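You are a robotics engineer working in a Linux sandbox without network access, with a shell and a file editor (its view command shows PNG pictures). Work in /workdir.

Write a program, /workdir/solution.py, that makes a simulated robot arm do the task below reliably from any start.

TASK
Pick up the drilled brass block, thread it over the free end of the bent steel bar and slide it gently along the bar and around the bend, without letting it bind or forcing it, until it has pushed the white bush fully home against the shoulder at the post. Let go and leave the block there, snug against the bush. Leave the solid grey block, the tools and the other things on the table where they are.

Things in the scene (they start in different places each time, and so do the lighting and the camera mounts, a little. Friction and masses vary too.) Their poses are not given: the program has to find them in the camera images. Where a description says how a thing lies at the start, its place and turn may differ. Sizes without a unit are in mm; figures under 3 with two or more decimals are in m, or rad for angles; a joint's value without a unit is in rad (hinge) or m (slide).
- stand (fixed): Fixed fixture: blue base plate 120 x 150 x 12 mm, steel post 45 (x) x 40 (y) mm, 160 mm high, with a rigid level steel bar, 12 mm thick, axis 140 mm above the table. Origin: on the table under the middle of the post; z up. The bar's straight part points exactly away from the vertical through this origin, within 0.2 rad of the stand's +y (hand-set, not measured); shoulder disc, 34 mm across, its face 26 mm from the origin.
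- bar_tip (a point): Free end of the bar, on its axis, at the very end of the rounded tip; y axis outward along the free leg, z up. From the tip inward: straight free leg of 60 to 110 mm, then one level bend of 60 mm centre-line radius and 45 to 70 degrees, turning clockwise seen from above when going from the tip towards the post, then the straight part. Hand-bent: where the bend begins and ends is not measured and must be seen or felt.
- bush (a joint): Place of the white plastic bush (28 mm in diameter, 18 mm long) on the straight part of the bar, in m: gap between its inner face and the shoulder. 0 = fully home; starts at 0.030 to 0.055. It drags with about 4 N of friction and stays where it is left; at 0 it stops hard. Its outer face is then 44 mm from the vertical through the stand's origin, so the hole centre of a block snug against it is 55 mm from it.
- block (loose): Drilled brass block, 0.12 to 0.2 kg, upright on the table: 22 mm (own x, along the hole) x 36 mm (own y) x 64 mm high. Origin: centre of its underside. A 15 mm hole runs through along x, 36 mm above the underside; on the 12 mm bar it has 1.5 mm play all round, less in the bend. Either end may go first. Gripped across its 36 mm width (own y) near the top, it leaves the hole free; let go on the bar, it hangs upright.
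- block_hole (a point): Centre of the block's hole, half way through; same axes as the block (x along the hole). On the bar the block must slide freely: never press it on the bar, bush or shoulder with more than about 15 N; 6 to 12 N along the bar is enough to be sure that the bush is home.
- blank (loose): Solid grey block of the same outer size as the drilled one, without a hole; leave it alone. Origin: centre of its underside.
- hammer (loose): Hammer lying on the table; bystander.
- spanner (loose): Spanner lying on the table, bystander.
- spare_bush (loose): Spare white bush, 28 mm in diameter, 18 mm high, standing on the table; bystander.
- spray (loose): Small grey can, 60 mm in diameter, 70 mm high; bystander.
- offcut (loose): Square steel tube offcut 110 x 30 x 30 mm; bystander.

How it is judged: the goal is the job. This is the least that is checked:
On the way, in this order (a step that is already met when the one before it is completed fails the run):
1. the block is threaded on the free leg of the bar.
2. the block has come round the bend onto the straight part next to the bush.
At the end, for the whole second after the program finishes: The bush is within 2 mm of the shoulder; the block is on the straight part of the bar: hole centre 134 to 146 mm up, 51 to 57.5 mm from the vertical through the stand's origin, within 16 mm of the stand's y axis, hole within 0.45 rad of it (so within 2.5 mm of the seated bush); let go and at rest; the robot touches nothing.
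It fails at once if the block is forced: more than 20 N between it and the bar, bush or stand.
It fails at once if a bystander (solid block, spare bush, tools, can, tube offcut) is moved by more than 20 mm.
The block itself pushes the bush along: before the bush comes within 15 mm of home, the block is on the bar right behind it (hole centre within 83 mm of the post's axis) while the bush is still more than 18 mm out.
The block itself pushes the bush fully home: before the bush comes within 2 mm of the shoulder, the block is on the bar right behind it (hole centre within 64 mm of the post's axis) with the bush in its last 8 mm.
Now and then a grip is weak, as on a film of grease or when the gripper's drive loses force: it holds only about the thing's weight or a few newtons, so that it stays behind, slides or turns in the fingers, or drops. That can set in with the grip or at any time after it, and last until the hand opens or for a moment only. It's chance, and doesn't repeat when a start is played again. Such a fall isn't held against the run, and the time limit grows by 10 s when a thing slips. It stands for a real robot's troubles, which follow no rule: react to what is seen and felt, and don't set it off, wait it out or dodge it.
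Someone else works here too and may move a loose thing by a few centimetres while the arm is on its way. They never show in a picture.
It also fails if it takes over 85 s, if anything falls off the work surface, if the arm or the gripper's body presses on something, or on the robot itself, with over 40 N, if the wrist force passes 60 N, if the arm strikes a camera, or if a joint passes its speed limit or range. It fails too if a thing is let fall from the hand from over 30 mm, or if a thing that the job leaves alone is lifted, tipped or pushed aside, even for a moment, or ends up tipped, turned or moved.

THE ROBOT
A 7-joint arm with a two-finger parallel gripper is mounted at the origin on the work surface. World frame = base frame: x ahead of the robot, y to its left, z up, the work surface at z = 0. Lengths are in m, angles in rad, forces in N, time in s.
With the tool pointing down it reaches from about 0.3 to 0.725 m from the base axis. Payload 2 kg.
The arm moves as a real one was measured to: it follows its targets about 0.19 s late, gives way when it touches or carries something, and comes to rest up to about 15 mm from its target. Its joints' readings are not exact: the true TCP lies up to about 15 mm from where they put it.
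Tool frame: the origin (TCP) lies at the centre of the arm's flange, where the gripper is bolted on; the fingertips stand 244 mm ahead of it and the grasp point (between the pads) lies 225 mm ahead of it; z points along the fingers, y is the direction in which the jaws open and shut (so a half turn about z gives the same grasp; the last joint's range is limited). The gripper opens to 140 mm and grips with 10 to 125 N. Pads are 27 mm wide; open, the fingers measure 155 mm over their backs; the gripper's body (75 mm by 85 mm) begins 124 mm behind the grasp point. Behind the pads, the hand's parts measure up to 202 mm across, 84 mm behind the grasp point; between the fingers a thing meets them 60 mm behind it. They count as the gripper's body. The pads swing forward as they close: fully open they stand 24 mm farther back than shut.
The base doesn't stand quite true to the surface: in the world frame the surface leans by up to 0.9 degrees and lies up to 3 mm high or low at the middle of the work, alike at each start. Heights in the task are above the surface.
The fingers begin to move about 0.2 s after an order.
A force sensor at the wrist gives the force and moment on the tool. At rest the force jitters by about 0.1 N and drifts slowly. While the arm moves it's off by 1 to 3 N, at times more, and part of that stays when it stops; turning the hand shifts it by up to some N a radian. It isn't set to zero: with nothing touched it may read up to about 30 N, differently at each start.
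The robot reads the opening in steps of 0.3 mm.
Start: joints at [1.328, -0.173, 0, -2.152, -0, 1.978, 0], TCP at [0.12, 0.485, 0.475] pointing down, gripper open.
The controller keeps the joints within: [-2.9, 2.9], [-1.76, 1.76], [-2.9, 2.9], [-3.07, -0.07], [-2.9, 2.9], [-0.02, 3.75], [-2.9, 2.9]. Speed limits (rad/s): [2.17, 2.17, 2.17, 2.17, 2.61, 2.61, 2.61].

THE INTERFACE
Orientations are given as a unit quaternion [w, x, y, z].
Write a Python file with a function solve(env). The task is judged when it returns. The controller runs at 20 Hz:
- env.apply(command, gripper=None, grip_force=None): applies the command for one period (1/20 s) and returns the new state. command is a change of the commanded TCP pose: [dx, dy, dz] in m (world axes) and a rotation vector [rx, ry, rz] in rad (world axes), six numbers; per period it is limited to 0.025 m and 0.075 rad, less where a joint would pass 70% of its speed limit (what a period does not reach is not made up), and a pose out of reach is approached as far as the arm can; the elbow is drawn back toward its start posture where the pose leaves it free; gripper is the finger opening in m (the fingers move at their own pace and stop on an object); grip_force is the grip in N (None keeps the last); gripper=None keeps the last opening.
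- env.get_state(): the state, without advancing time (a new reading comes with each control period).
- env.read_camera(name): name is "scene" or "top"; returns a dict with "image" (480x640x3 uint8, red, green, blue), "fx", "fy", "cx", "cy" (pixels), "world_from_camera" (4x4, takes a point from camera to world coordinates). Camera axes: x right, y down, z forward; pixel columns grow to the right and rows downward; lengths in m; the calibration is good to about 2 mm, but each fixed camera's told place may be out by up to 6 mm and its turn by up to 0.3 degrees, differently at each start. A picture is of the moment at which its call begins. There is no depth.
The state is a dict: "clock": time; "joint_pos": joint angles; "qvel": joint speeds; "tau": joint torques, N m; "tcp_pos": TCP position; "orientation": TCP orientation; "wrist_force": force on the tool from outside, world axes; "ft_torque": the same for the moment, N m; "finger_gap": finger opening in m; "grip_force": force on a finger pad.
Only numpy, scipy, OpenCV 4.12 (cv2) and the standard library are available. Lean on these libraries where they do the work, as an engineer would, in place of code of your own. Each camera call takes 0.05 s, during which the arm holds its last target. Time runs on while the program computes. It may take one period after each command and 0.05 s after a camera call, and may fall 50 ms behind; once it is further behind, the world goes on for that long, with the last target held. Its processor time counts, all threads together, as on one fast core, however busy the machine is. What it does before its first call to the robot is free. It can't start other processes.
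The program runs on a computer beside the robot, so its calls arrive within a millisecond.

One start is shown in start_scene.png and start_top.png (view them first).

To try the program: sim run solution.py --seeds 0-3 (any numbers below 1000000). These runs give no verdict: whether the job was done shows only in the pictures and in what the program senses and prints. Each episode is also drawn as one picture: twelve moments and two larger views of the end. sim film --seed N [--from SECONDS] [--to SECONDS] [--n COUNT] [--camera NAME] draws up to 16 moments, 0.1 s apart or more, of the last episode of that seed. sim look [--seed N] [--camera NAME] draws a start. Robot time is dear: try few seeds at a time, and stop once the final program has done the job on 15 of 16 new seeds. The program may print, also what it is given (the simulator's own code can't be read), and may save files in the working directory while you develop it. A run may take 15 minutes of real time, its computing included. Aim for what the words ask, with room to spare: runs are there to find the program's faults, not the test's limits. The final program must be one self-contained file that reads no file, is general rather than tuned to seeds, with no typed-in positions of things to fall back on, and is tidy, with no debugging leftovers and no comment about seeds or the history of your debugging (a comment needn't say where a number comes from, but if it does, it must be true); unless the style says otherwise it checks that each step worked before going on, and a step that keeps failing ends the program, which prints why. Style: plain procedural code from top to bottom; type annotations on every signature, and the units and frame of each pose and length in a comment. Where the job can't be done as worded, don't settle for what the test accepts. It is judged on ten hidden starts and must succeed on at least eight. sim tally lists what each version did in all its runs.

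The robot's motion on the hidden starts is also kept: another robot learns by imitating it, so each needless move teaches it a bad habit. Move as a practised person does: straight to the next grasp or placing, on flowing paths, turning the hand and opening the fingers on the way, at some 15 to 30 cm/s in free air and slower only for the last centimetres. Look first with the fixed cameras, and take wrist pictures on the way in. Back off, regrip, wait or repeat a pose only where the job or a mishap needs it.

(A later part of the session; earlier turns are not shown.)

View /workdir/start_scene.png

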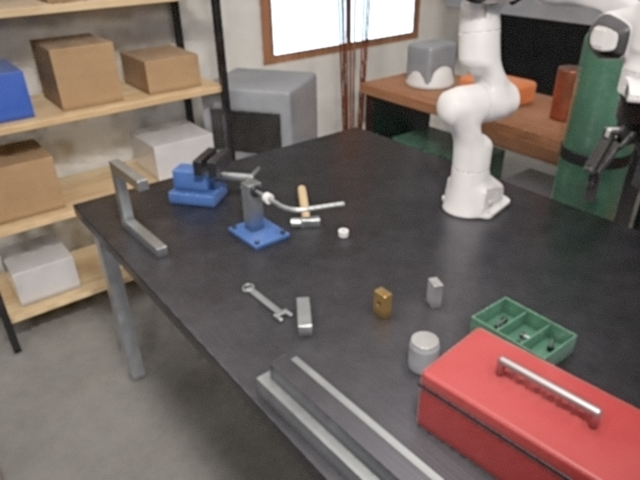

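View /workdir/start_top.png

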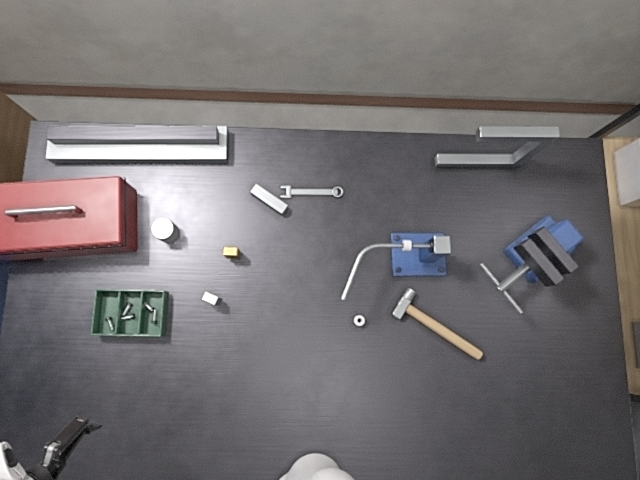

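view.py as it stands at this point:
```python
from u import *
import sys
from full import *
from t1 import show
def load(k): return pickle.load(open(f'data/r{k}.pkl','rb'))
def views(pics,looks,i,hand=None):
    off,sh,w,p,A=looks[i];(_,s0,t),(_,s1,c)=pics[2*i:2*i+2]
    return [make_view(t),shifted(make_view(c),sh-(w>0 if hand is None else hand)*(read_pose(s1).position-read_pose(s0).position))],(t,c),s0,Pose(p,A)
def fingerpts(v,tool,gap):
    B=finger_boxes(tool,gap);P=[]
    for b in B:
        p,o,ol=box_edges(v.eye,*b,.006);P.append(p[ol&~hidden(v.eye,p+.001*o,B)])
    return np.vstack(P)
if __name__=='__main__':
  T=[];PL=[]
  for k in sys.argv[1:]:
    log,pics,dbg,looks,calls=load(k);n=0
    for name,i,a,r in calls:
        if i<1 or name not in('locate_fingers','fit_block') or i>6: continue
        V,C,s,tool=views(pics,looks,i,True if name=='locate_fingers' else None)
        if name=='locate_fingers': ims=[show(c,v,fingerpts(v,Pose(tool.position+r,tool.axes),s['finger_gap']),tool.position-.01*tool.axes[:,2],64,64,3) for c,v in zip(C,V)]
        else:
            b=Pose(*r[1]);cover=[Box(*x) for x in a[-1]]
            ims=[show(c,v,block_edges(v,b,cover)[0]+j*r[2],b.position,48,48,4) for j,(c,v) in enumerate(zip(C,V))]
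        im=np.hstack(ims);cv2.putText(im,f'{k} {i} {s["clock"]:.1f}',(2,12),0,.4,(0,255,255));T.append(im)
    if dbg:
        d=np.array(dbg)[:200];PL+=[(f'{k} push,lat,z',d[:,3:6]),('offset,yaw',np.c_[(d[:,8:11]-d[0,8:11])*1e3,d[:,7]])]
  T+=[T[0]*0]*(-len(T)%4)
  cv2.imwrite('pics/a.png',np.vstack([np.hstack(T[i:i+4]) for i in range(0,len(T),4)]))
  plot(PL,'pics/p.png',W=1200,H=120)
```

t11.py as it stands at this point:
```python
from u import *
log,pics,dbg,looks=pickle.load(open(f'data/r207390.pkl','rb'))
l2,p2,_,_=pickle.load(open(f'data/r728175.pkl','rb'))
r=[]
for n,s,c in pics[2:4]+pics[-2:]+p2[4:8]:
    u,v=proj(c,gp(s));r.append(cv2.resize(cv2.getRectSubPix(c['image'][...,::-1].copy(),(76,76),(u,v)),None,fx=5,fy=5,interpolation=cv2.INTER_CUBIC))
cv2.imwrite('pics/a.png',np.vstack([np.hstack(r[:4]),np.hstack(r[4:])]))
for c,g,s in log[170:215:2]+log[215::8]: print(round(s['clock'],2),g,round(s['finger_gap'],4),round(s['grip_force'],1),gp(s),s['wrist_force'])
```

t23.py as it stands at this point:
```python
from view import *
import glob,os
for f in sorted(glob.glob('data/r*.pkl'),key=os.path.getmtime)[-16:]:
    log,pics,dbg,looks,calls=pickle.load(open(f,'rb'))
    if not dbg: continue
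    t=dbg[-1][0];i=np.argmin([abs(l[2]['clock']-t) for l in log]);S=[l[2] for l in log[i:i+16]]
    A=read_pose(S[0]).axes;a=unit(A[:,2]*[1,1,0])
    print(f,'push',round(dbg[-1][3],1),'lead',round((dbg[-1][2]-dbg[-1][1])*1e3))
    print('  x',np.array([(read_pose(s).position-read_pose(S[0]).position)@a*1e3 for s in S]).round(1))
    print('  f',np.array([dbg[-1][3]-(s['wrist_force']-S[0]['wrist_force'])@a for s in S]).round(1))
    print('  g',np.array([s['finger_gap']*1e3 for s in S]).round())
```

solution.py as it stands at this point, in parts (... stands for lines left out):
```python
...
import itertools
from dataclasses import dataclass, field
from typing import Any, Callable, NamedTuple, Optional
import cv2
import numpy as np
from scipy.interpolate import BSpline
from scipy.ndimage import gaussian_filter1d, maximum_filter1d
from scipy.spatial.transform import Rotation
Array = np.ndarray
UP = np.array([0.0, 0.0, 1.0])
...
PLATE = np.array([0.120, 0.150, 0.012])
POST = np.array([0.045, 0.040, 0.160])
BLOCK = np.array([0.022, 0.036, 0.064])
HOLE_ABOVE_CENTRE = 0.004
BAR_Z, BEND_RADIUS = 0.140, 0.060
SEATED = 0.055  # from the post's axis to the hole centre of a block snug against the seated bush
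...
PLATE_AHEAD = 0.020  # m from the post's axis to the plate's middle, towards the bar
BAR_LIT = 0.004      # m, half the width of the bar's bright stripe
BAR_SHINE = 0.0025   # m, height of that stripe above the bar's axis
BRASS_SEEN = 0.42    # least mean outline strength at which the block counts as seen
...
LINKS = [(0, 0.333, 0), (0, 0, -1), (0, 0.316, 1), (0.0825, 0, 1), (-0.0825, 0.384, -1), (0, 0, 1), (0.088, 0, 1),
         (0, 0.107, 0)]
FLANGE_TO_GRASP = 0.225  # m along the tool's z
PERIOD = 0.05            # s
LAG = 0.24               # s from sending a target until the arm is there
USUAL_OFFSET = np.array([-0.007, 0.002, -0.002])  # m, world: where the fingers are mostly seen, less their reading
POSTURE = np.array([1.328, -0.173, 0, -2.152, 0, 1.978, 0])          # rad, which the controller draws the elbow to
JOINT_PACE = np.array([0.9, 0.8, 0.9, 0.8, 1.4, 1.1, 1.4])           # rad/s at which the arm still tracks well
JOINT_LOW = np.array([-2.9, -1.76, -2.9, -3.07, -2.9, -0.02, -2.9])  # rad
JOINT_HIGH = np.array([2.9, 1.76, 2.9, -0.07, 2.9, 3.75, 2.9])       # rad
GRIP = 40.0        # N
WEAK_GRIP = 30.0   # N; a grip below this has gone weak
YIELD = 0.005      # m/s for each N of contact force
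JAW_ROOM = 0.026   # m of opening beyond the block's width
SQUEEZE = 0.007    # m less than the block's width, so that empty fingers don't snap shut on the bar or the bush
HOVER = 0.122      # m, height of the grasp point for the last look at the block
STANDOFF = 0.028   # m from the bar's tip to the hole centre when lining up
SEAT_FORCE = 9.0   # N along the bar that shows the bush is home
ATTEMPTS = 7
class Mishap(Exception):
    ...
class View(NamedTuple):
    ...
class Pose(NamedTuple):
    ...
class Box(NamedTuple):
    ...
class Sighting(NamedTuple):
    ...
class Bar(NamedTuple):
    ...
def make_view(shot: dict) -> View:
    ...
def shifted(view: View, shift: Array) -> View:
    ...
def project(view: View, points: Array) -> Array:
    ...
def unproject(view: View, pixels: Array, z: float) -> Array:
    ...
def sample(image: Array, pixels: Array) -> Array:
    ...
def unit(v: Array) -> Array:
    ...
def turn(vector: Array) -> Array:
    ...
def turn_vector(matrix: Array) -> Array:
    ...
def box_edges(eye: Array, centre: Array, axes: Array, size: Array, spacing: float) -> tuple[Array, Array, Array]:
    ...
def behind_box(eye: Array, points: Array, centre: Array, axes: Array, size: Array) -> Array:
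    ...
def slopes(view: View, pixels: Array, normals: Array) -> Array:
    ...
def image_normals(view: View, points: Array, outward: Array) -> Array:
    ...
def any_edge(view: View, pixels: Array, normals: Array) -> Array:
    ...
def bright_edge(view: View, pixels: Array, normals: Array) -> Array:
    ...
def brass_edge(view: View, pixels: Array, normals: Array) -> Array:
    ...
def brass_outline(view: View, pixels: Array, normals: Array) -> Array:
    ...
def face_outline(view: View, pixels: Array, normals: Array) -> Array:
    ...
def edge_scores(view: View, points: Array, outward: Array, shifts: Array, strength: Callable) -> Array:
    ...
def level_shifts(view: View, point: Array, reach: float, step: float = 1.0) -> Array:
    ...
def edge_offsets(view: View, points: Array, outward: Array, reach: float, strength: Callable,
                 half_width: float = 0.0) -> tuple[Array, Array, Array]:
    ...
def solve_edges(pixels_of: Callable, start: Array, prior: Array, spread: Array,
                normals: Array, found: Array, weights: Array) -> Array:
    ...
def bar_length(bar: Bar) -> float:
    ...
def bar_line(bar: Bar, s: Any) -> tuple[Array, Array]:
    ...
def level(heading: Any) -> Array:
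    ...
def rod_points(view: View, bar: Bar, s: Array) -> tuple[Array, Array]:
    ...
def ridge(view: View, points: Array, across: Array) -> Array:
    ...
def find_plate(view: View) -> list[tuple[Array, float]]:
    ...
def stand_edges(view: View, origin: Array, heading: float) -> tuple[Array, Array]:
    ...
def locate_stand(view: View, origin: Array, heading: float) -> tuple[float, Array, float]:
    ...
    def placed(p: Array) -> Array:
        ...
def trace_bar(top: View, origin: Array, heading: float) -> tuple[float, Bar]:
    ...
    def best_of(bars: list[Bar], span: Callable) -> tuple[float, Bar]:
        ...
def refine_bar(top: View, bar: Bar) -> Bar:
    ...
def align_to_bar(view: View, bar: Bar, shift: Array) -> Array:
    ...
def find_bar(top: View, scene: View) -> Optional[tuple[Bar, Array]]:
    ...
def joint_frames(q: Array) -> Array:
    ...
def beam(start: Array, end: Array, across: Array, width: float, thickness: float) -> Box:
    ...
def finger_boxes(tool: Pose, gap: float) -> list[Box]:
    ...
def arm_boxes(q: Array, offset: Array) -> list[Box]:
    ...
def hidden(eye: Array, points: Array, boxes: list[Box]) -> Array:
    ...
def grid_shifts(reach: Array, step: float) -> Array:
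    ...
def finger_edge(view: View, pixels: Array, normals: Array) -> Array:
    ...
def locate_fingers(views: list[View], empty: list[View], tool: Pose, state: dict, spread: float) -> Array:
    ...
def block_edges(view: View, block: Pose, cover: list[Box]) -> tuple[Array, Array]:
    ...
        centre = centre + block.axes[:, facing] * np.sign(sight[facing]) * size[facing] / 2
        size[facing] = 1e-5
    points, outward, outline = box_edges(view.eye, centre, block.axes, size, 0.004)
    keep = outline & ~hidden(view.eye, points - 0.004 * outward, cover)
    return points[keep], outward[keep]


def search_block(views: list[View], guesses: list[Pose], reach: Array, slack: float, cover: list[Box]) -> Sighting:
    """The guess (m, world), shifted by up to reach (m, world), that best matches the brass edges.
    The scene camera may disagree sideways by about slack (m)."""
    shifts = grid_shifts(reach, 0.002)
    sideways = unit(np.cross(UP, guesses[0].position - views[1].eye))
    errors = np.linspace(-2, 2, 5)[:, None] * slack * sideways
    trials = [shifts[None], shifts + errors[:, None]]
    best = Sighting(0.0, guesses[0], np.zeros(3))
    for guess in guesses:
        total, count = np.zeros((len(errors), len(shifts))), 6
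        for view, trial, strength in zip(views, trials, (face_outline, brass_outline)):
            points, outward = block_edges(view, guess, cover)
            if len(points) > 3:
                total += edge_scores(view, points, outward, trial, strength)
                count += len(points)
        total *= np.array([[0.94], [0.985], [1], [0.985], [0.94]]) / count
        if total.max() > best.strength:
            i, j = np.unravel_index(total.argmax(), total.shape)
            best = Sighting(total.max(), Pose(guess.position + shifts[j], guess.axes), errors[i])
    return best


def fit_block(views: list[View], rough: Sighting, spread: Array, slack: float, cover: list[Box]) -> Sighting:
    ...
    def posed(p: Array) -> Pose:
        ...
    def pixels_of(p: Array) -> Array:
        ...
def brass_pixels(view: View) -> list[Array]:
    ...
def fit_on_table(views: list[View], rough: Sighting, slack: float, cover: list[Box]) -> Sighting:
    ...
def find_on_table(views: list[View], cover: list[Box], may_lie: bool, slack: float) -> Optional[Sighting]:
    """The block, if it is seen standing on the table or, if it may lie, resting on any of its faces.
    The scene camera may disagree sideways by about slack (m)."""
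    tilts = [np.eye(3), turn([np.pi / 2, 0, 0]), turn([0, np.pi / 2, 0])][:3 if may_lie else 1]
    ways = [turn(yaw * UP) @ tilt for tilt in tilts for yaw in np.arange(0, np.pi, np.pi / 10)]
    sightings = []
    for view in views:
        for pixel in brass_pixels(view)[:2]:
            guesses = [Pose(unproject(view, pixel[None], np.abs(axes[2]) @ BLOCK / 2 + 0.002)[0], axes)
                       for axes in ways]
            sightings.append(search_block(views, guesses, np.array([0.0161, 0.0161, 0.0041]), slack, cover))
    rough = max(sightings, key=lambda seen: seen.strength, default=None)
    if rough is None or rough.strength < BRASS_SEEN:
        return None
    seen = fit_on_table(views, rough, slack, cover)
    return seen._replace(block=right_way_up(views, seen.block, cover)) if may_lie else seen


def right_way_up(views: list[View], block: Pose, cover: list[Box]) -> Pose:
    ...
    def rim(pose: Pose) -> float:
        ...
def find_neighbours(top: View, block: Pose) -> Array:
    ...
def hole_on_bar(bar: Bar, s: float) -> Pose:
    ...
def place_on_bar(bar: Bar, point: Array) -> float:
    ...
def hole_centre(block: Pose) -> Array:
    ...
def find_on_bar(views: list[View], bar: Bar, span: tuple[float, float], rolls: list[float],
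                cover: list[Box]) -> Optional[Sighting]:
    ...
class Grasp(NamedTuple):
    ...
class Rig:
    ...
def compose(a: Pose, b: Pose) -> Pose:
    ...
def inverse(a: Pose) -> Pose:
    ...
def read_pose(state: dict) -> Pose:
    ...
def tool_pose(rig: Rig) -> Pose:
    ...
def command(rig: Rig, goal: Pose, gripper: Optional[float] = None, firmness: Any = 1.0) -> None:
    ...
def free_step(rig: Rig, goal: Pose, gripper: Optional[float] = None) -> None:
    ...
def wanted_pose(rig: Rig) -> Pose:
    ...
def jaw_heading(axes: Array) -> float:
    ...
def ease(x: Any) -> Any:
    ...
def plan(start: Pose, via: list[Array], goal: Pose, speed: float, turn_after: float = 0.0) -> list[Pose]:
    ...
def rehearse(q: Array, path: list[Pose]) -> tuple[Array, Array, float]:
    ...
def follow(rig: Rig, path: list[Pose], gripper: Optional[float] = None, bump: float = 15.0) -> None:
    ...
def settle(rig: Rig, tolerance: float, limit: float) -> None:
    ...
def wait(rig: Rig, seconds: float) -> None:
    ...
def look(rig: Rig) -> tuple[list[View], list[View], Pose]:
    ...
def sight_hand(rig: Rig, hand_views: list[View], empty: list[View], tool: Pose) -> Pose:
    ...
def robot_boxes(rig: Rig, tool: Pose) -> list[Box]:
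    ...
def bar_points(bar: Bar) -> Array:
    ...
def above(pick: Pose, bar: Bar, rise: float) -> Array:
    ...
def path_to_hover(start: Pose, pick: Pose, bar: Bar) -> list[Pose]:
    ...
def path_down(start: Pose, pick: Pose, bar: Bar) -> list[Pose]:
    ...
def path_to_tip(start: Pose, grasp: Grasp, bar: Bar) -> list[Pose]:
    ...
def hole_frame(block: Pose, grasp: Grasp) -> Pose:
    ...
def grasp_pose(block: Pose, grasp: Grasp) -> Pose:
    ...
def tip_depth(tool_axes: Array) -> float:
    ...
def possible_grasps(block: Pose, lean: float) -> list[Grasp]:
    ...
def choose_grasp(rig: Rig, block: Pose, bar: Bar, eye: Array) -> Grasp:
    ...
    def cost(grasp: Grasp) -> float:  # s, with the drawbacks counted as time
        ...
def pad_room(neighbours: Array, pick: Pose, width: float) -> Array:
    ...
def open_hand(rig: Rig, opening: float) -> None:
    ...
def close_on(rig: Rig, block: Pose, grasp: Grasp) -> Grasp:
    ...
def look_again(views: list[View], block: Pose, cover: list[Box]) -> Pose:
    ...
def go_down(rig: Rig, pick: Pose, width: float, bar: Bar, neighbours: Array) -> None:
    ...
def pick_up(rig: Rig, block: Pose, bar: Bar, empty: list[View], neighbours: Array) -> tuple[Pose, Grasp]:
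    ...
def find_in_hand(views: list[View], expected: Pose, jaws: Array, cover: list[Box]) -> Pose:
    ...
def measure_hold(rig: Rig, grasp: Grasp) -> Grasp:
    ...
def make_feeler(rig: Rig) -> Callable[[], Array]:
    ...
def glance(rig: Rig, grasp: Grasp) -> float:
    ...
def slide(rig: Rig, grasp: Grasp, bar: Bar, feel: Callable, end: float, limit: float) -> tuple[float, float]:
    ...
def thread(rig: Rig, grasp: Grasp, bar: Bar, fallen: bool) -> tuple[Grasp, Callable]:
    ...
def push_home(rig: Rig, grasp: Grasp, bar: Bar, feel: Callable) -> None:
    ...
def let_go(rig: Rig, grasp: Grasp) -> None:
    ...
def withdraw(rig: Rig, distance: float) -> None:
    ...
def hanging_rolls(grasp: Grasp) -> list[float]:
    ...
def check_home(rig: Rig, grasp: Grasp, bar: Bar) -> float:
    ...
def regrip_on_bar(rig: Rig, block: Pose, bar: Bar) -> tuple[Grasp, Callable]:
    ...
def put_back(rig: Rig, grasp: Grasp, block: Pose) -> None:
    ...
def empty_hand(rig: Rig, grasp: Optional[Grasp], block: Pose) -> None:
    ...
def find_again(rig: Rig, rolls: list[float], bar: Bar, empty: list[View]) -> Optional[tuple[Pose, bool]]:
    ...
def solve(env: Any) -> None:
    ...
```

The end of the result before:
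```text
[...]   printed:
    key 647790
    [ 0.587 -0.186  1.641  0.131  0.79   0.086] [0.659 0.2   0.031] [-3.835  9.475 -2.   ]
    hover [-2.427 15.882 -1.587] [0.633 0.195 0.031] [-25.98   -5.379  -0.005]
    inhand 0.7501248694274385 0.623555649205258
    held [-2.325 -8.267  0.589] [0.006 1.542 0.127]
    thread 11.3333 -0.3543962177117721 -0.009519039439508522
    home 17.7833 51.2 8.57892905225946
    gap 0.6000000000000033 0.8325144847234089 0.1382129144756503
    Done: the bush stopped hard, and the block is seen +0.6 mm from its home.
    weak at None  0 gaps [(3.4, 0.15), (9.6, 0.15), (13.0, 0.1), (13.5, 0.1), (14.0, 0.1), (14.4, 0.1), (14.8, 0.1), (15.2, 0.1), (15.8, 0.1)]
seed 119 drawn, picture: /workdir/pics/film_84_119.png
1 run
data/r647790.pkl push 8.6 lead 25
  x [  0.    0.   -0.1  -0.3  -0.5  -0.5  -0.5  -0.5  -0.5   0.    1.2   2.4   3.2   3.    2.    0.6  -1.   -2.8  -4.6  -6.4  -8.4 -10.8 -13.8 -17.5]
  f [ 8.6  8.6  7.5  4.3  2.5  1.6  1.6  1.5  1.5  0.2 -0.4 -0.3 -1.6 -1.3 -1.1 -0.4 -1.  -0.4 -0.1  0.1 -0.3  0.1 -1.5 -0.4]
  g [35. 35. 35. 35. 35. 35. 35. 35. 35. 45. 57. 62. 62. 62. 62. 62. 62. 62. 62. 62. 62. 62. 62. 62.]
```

```bash
cd /workdir && sim run solution.py --seeds 120-127 | grep -v drawn
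```

```text
seed 120: ran (19.66 s, 0.26 s of it while the program computed)
  peaks (forces smoothed over 0.04 s; joint_speed as a share of its limit): {'wrist_N': 8.62, 'joint_speed': 0.53}
  printed:
    Done: the bush stopped hard, and the block is seen +0.6 mm from its home.
seed 121: ran (22.25 s, 0.55 s of it while the program computed)
  peaks (forces smoothed over 0.04 s; joint_speed as a share of its limit): {'wrist_N': 8.29, 'joint_speed': 0.44}; upsets: ['block was moved 15 mm at 2.2 s']
  printed:
    At 5.4 s the block slipped out of the fingers.
    Done: the bush stopped hard, and the block is seen +0.2 mm from its home.
seed 122: ran (18.67 s, 0.33 s of it while the program computed)
  peaks (forces smoothed over 0.04 s; joint_speed as a share of its limit): {'wrist_N': 8.25, 'joint_speed': 0.52}; upsets: ['block was moved 25 mm at 2.1 s']
  printed:
    Done: the bush stopped hard, and the block is seen -0.6 mm from its home.
seed 123: ran (64.34 s, 0.89 s of it while the program computed)
  peaks (forces smoothed over 0.04 s; joint_speed as a share of its limit): {'wrist_N': 10.47, 'joint_speed': 0.53}; upsets: ['block was moved 18 mm at 1.9 s']
  printed:
    At 12.5 s the block stuck on the way.
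    At 36.6 s the hole does not find the tip.
    Done: the bush stopped hard, and the block is seen +0.8 mm from its home.
seed 124: ran (19.37 s, 0.23 s of it while the program computed)
  peaks (forces smoothed over 0.04 s; joint_speed as a share of its limit): {'wrist_N': 8.76, 'joint_speed': 0.38}
  printed:
    Done: the bush stopped hard, and the block is seen -0.2 mm from its home.
seed 125: ran (21.22 s, 0.33 s of it while the program computed)
  peaks (forces smoothed over 0.04 s; joint_speed as a share of its limit): {'wrist_N': 8.24, 'joint_speed': 0.42}; upsets: ['block was moved 32 mm at 2.0 s']
  printed:
    Done: the bush stopped hard, and the block is seen +0.6 mm from its home.
seed 126: ran (20.22 s, 0.32 s of it while the program computed)
  peaks (forces smoothed over 0.04 s; joint_speed as a share of its limit): {'wrist_N': 9.07, 'joint_speed': 0.51}; upsets: ['block was moved 18 mm at 2.7 s']
  printed:
    Done: the bush stopped hard, and the block is seen +2.2 mm from its home.
seed 127: ran (19.35 s, 0.25 s of it while the program computed)
  peaks (forces smoothed over 0.04 s; joint_speed as a share of its limit): {'wrist_N': 8.21, 'joint_speed': 0.49}
  printed:
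    Done: the bush stopped hard, and the block is seen +2.4 mm from its home.
8 run
```

```bash
cd /workdir && sim tally | tail -1; sim film --seed 123 --from 7.5 --to 22.5 --n 16 --camera scene; ls pics/film_*_12[3-7].png
```

```text
version 17, solution.py as it stands: 8 runs, on seeds 120-127; peak wrist force 10 N, highest fall 52 mm, largest shift of a thing to be left alone 2 mm
picture: /workdir/pics/part_4_123.png
pics/film_92_123.png
pics/film_92_124.png
pics/film_92_125.png
pics/film_92_126.png
pics/film_92_127.png
```

View /workdir/pics/film_92_123.png

View /workdir/pics/part_4_123.png

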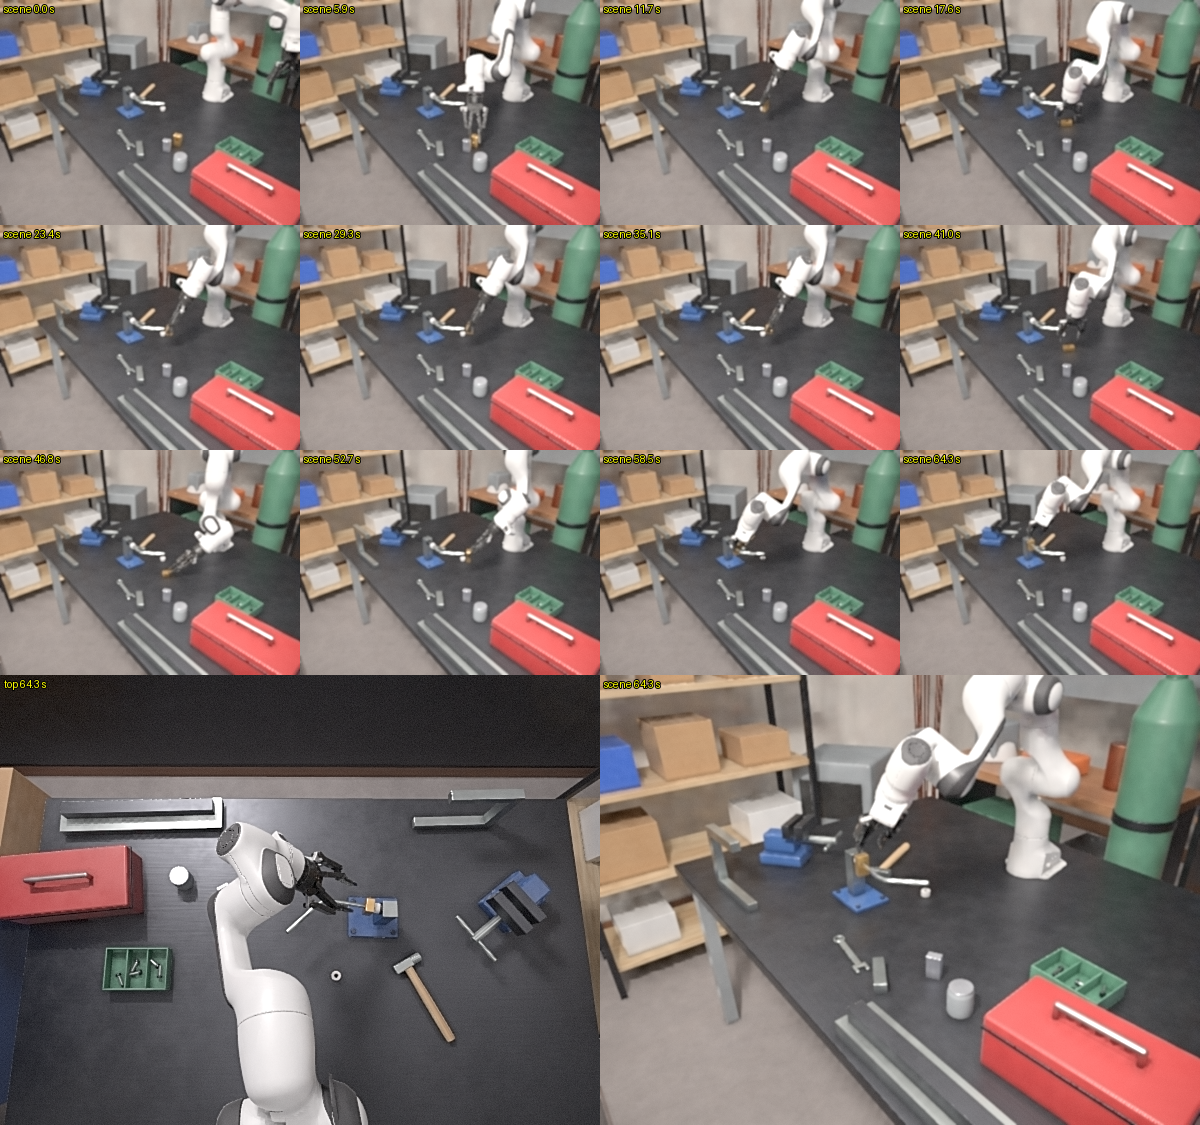

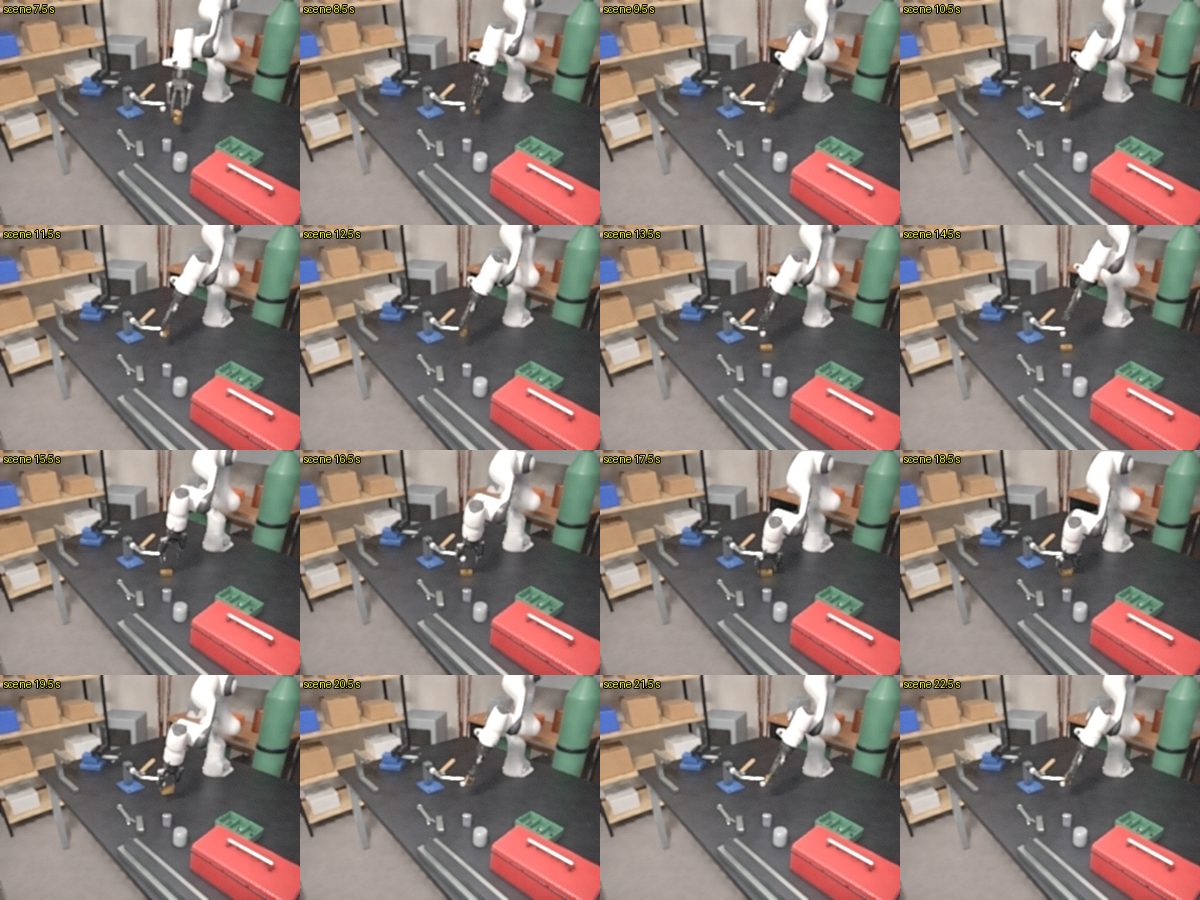

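```bash
cd /workdir && cp pics/film_92_126.png keep126.png; cp pics/film_92_127.png keep127.png; sim run dev.py --seeds 123,126,127 | grep -v glance; sim tally | tail -1
```

```text
seed 123: ran (75.65 s, 1.15 s of it while the program computed)
  peaks (forces smoothed over 0.04 s; joint_speed as a share of its limit): {'wrist_N': 9.38, 'joint_speed': 0.55}; upsets: ['block was moved 18 mm at 1.9 s']
  printed:
    key 2531747
    [ 0.579 -0.212  1.409  0.156  0.912  0.103] [0.584 0.255 0.032] [-3.564  3.875 -2.   ]
    hover [-4.583  2.661 -4.327] [0.6   0.25  0.032] [16.428 -4.761 -0.015]
    hover [-7.578  1.321 -7.871] [0.601 0.25  0.032] [ 0.216  0.097 -0.004]
    inhand 0.6044289849021218 0.6407747442072088
    held [0.573 9.041 0.156] [-0.036 -0.195 -0.09 ]
    thread 12.2667 0.8784138952230847 0.23324952899817059
    home 12.7667 310.40000000000003 9.039068606876036
    At 12.8 s the block stuck on the way.
    found [0.506 0.057 0.023] [0. 1. 0.] False
    hover [-3.379  4.899 -4.085] [0.502 0.053 0.019] [-4.114 -4.439 -3.401]
    inhand 0.5415390853224129 0.5595165648550358
    held [-1.511 -1.136 -2.161] [ 0.06  -0.169 -0.202]
    thread 25.7667 12.27841389522305 5.961773832661581
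    inhand 0.5477299519947597 0.5550259790922466
    held [-0.732 -0.64   0.723] [ 0.02  -0.011  0.082]
    thread 28.0667 12.478413895223085 6.185204787399581
    inhand 0.5318379998207092 0.5645880448190789
    held [-3.661 -3.523  0.242] [-0.018 -0.017  0.168]
    thread 30.6667 12.27841389522305 5.7495609110825425
    inhand 0.5359301481928144 0.5636022467362253
    held [-3.197 -3.022  3.857] [ 0.031 -0.012  0.09 ]
    thread 33.3667 12.27841389522305 5.80475611630021
    inhand 0.5456165415900094 0.5560323662228054
    held [-0.011  0.043 -3.232] [ 0.013 -0.045  0.013]
    thread 35.8667 12.27841389522305 5.586856600599846
    inhand 0.5197559009898792 0.5518580350008878
    held [6.08  6.05  2.628] [-0.063 -0.082 -0.114]
    thread 38.4667 12.678413895223063 5.926294107145025
    At 38.9 s the hole does not find the tip.
    found [0.498 0.048 0.013] [-1.  0.  0.] False
    hover [-5.348  2.927  0.995] [0.498 0.048 0.014] [-0.363  0.033  0.097]
    At 52.4 s the block slipped out of the fingers.
    found [0.496 0.056 0.012] [-1. -0. -0.] False
    hover [-4.58   2.459  0.727] [0.498 0.057 0.014] [1.765 1.337 1.246]
    inhand 0.8116352090381441 0.6887620700933995
    held [ 2.279  1.575 -4.454] [-0.079  0.314 -0.099]
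    thread 65.3417 0.6784138952230512 1.555346796928795
    home 72.8917 54.800000000000004 8.533392776283621
    gap 0.800000000000002 0.8319375539563366 0.13800490192753873
    Done: the bush stopped hard, and the block is seen +0.8 mm from its home.
    weak at [51.292 52.592] 0.0 27 gaps [(3.0, 0.24), (4.3, 0.15), (10.5, 0.15), (13.5, 0.25), (16.2, 0.2), (24.2, 0.15), (26.5, 0.15), (28.8, 0.15), (31.4, 0.15), (34.1, 0.15), (36.6, 0.15), (46.1, 0.42), (48.9, 0.15), (54.1, 0.45), (55.3, 0.15), (63.4, 0.15), (67.3, 0.1), (67.7, 0.1), (68.3, 0.1), (68.9, 0.1), (69.3, 0.1), (69.7, 0.1), (70.1, 0.1), (70.8, 0.1), (71.4, 0.1)]
seed 126: ran (20.32 s, 0.27 s of it while the program computed)
  peaks (forces smoothed over 0.04 s; joint_speed as a share of its limit): {'wrist_N': 9.0, 'joint_speed': 0.51}; upsets: ['block was moved 18 mm at 2.7 s']
  printed:
    key 1025223
    [ 0.619 -0.264  1.482  0.133  1.196  0.098] [0.653 0.168 0.033] [-5.788 -1.231 -2.   ]
    hover [-7.233 -2.976 -6.797] [0.652 0.183 0.033] [-0.649 14.715 -0.056]
    inhand 0.6806557973225911 0.6060320051511129
    held [ 2.096  1.782 -2.396] [ 0.03   0.268 -0.146]
    thread 10.1667 0.21118469513536908 -0.008095614736158888
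    home 17.6167 50.800000000000004 8.392290483928218
    gap 2.3999999999999995 0.7600257143061212 0.13777001779655684
    Done: the bush stopped hard, and the block is seen +2.4 mm from its home.
    weak at None  0 gaps [(3.5, 0.15), (8.4, 0.15), (11.9, 0.1), (12.5, 0.1), (12.9, 0.1), (13.4, 0.1), (13.9, 0.1), (14.3, 0.1), (14.7, 0.1), (15.3, 0.1), (15.8, 0.1)]
seed 127: ran (19.22 s, 0.28 s of it while the program computed)
  peaks (forces smoothed over 0.04 s; joint_speed as a share of its limit): {'wrist_N': 7.94, 'joint_speed': 0.49}
  printed:
    key 661337
    [ 0.667 -0.208  1.548  0.148  1.138  0.107] [0.568 0.325 0.034] [-3.227  5.036 -2.   ]
    hover [-4.872  2.257  2.876] [0.568 0.325 0.034] [-0.14   0.212 -0.014]
    inhand 0.6874989064534506 0.554030381294146
    held [ 0.836 -0.147  0.759] [-0.019 -0.09   0.103]
    thread 8.775 0.8993883052633711 0.7990624918110302
    home 16.525 54.800000000000004 8.382317941187784
    gap 1.800000000000003 0.7053687572479248 0.13807925977145558
    Done: the bush stopped hard, and the block is seen +1.8 mm from its home.
    weak at None  0 gaps [(2.8, 0.15), (7.0, 0.15), (10.8, 0.1), (11.4, 0.1), (11.9, 0.1), (12.4, 0.1), (12.8, 0.1), (13.2, 0.1), (13.5, 0.1), (13.8, 0.1), (14.5, 0.1)]
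seed 123 drawn, picture: /workdir/pics/film_95_123.png
seed 126 drawn, picture: /workdir/pics/film_95_126.png
seed 127 drawn, picture: /workdir/pics/film_95_127.png
3 run
version 17, solution.py as it stands: 8 runs, on seeds 120-127; peak wrist force 10 N, highest fall 52 mm, largest shift of a thing to be left alone 2 mm
```

```bash
cd /workdir && sim tally | tail -3; cat > t24.py <<'EOF'
from view import *
log,pics,dbg,looks,calls=load('2531747')
pics=[p for i in range(len(pics)-1) if pics[i+1][0]=='scene' for p in pics[i:i+2]]
E,C0=views(pics,looks,0)[:2];bar,sh=find_bar(*E);L=bar_length(bar);print(bar,L,sh)
P=bar_line(bar,np.r_[np.arange(.1,L,.01),L])[0]
T=[show(C0[0],E[0],P,P[-3],48,48,8),show(C0[1],shifted(E[1],sh),P,P[-3],48,48,8)]
for name,i,a,r in calls:
    if name=='fit_block' and i in(3,5,6,7):
        V,C,s,tool=views(pics,looks,i);b=Pose(*r[1]);cover=[Box(*x) for x in a[-1]]
        for j,(c,v) in enumerate(zip(C,V)):
            im=show(c,v,np.vstack([P,block_edges(v,b,cover)[0]+j*r[2]]),b.position,48,48,8);cv2.putText(im,f'{i} {s["clock"]:.1f}',(2,12),0,.5,(0,255,255));T.append(im)
T+=[T[0]*0]*(-len(T)%4)
cv2.imwrite('pics/a.png',np.vstack([np.hstack(T[i:i+4]) for i in range(0,len(T),4)]))
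d=np.array(dbg);d=d[d[:,0]<13];print(np.c_[d[:,0],(d[:,1:3]-L)*1e3,d[:,3:6]].round(2))
EOF
python3 t24.py
```

View /workdir/pics/a.png

```text
version 15, solution.py: 16 runs, on seeds 104-119; peak wrist force 9 N, highest fall 0 mm, largest shift of a thing to be left alone 0 mm
version 16, dev.py: 4 runs, on seeds 119,123,126-127; peak wrist force 9 N, highest fall 61 mm, largest shift of a thing to be left alone 0 mm
version 17, solution.py as it stands: 8 runs, on seeds 120-127; peak wrist force 10 N, highest fall 52 mm, largest shift of a thing to be left alone 2 mm
Bar(x=np.float64(0.5790268902252368), y=np.float64(-0.21202872874303938), heading=np.float64(1.4089788821005667), straight=np.float64(0.15559316079185248), bend=np.float64(0.9121404218820732), leg=np.float64(0.10300000000000008)) 0.31332158610477695 [0.01  0.005 0.   ]
[[ 11.12  19.08  20.28  -0.1   -0.12   0.11]
 [ 11.17  18.68  18.68  -0.33  -0.15  -0.23]
 [ 11.22  17.88  17.68  -0.56  -0.02  -0.38]
 [ 11.27  16.78  17.08  -0.51   0.17  -0.47]
 [ 11.32  15.68  16.88  -0.47   0.17  -0.54]
 [ 11.37  14.58  16.88  -0.25   0.41  -0.5 ]
 [ 11.42  13.48  16.68  -0.06   0.54  -0.56]
 [ 11.47  12.38  16.28   0.11   0.42  -0.32]
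 [ 11.52  11.28  15.88   0.16   0.43  -0.07]
 [ 11.57  10.18  15.48   0.98   0.39   0.13]
 [ 11.62   9.08  15.28   0.83   0.5   -0.1 ]
 [ 11.67   7.98  14.88   1.43   0.9    0.05]
 [ 11.72   6.88  14.68   1.87   0.96   0.17]
 [ 11.77   5.78  14.28   2.33   1.39   0.28]
 [ 11.82   4.68  13.88   2.79   1.15   0.04]
 [ 11.87   3.58  13.28   3.05   1.43  -0.01]
 [ 11.92   2.54  12.68   2.38   2.22  -0.69]
 [ 11.97   1.44  11.48   1.61   2.33  -1.05]
 [ 12.02   0.34   9.88   0.96   2.12  -1.02]
 [ 12.07  -0.76   8.08   0.64   1.93  -1.13]
 [ 12.12  -1.88   6.08   0.23   1.92  -1.3 ]
 [ 12.17  -3.29   4.28   0.53   1.91  -1.24]
 [ 12.22  -5.1    2.48   0.2    1.36  -0.99]
 [ 12.27  -7.13   0.88   0.23   1.78  -0.76]
 [ 12.27  -7.12   0.88   0.15   1.23  -0.36]
 [ 12.32  -9.55  -0.72   0.78   1.36  -0.68]
 [ 12.37 -12.38  -1.52   2.55   1.04   0.43]
 [ 12.42 -14.64  -2.12   4.37  -0.11   1.63]
 [ 12.47 -16.26  -2.52   5.92  -0.78   2.33]
 [ 12.52 -17.34  -2.72   6.76  -0.96   2.45]
 [ 12.57 -18.12  -2.72   7.54  -0.74   2.67]
 [ 12.62 -18.63  -2.92   8.13  -0.61   2.7 ]
 [ 12.67 -18.94  -2.92   8.5   -0.69   2.58]
 [ 12.72 -19.11  -2.92   8.86  -0.71   2.46]
 [ 12.77 -19.16  -2.92   9.04  -0.81   2.34]]
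```

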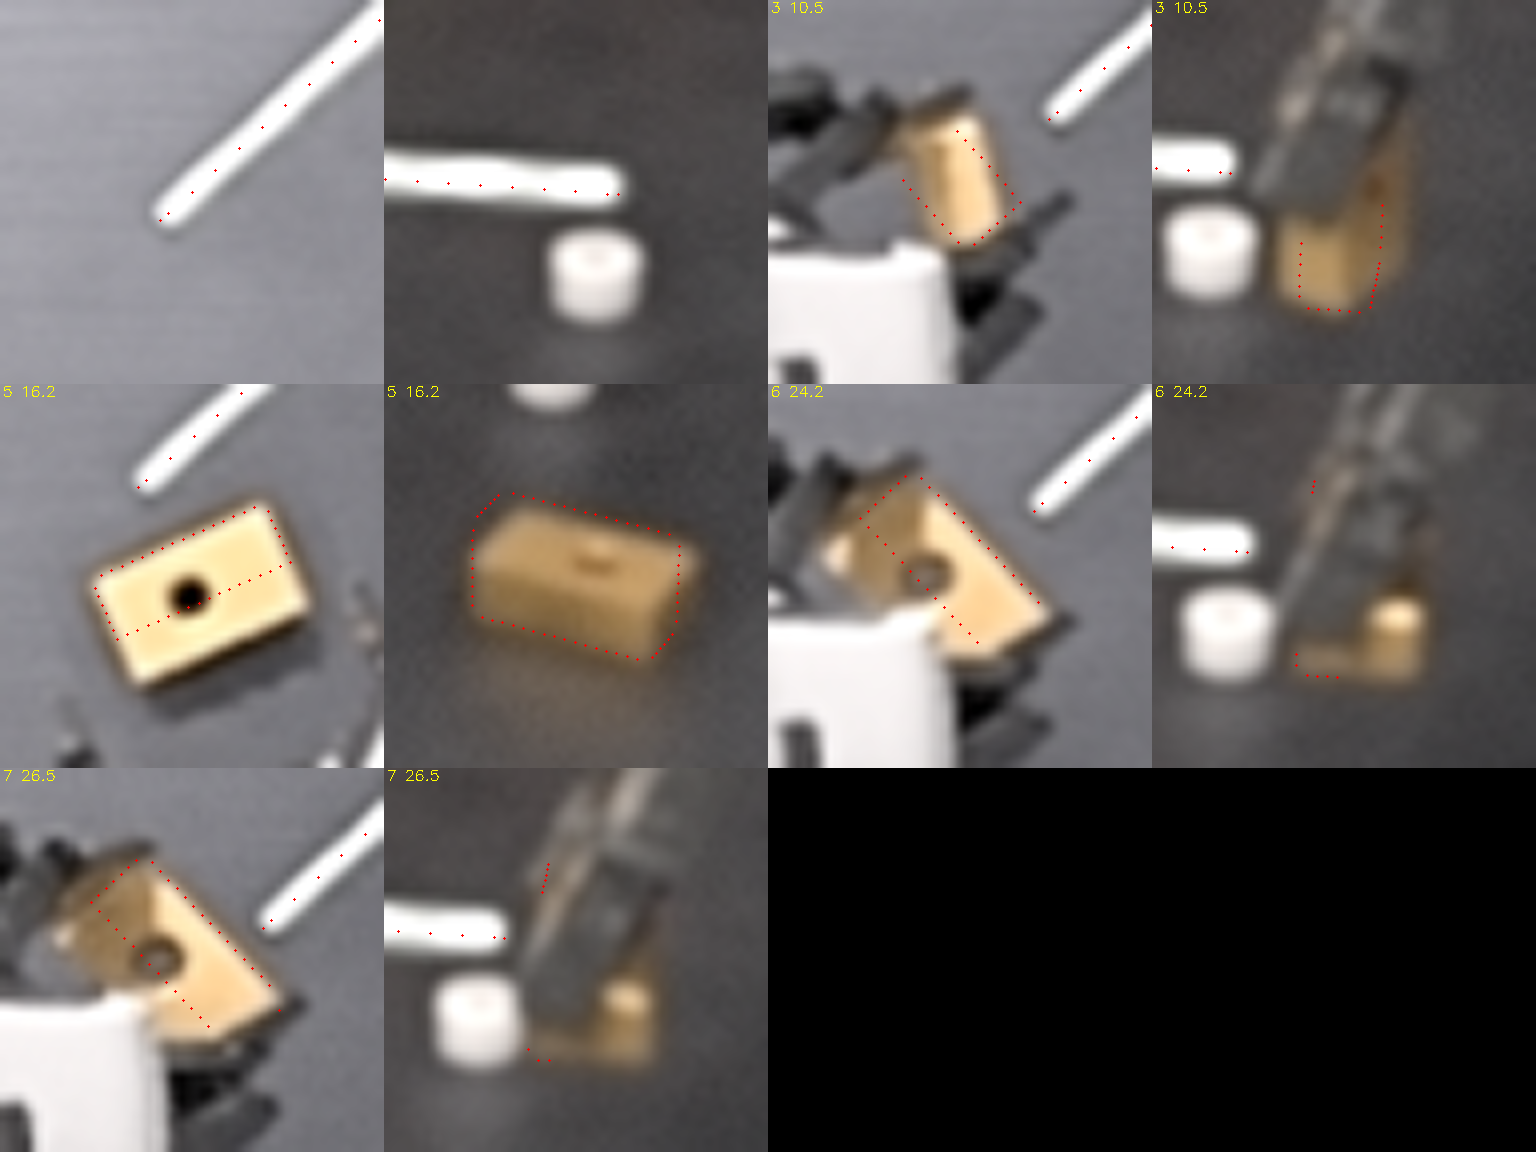

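```bash
cd /workdir && cat > t25.py <<'EOF'
from view import *
log,pics,dbg,looks,calls=load('2531747')
pics=[p for i in range(len(pics)-1) if pics[i+1][0]=='scene' for p in pics[i:i+2]]
T=[]
for name,i,a,r in calls:
    if name=='search_block' and i in (0,1,2,4): print(i,round(r[0],3),r[1][0],np.degrees(np.arctan2(r[1][1][1,0],r[1][1][0,0])).round(),r[1][1][2],len(a[0]))
    if name=='fit_block' and i in(0,1,2,4):
        V,C,s,tool=views(pics,looks,i);b=Pose(*r[1]);cover=[Box(*x) for x in a[-1]]
        if i==0: V[1]=shifted(V[1],find_bar(*V)[1])
        print(' fit',b.position,np.degrees(np.arctan2(b.axes[1,0],b.axes[0,0])))
        for j,(c,v) in enumerate(zip(C,V)):
            im=show(c,v,block_edges(v,b,cover)[0]+j*r[2],b.position,48,48,8);cv2.putText(im,f'{i} {s["clock"]:.1f}',(2,12),0,.5,(0,255,255));T.append(im)
T+=[T[0]*0]*(-len(T)%4)
cv2.imwrite('pics/a.png',np.vstack([np.hstack(T[i:i+4]) for i in range(0,len(T),4)]))
print([(round(l[2]['clock'],2),round(l[2]['finger_gap']*1e3,1),round(l[2]['grip_force'])) for l in log if 5.3<l[2]['clock']<11][::3])
import glob
for f in glob.glob('data/r*.pkl'):
    L=pickle.load(open(f,'rb'))[0];g=[l[2]['finger_gap'] for l in L if l[2]['grip_force']>35]
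    if g: print(round(g[0]*1e3,1),round(np.median(g[:40])*1e3,1),end=' | ')
EOF
python3 t25.py
```

View /workdir/pics/a.png

```text
0 0.794 [0.584 0.254 0.032] 18.0 [0. 0. 1.] 10
0 0.795 [0.583 0.256 0.032] 18.0 [0. 0. 1.] 10
 fit [0.584 0.255 0.032] 22.844503285101858
1 0.81 [0.6   0.249 0.032] 23.0 [-0.  0.  1.] 1
1 0.843 [0.6   0.249 0.032] 57.0 [-0.  0.  1.] 11
 fit [0.6   0.25  0.032] 52.76859982298292
2 0.819 [0.6   0.25  0.032] 53.0 [-0.  0.  1.] 1
 fit [0.601 0.25  0.032] 52.46258892342078
4 0.205 [0.527 0.066 0.137] -47.0 [0. 0. 1.] 17
4 0.736 [0.508 0.06  0.022] 18.0 [0. 1. 0.] 30
 fit [0.506 0.057 0.023] 23.61051582105058
[(5.32, 59.7, 0), (5.47, 59.7, 0), (5.62, 59.7, 0), (5.77, 59.7, 0), (5.92, 59.7, 0), (6.07, 59.7, 0), (6.22, 59.7, 0), (6.37, 59.7, 0), (6.52, 59.7, 0), (6.67, 59.7, 0), (6.82, 42.0, 0), (6.97, 39.2, 40), (7.12, 39.2, 39), (7.27, 39.2, 39), (7.42, 39.2, 39), (7.57, 39.2, 39), (7.72, 39.2, 39), (7.87, 39.2, 39), (8.02, 39.2, 39), (8.17, 39.2, 39), (8.32, 39.2, 39), (8.47, 39.2, 39), (8.62, 39.2, 39), (8.77, 39.2, 39), (8.92, 39.2, 39), (9.07, 39.2, 39), (9.22, 39.2, 39), (9.37, 39.2, 39), (9.52, 39.2, 39), (9.67, 39.2, 39), (9.82, 39.2, 39), (9.97, 39.2, 39), (10.12, 39.2, 39), (10.27, 39.2, 39), (10.42, 39.2, 39), (10.67, 39.2, 39), (10.82, 39.2, 39), (10.97, 39.2, 39)]
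34.8 34.8 | 34.4 34.4 | 34.8 34.8 | 34.8 34.8 | 35.1 35.1 | 34.4 34.4 | 34.8 34.8 | 34.8 34.8 | 34.4 34.4 | 35.7 33.8 | 34.8 34.8 | 34.8 61.0 | 34.8 34.8 | 39.2 39.2 | 34.8 34.8 | 34.8 34.8 | 35.7 35.7 | 34.8 34.8 | 34.4 34.4 | 34.8 34.8 | 36.0 36.0 | 35.1 35.1 | 35.7 35.7 | 35.4 35.4 | 34.8 34.8 | 34.4 34.4 | 34.8 34.8 | 34.8 34.8 | 34.8 34.8 | 35.4 35.4 | 34.4 34.4 | 34.8 34.8 |
```

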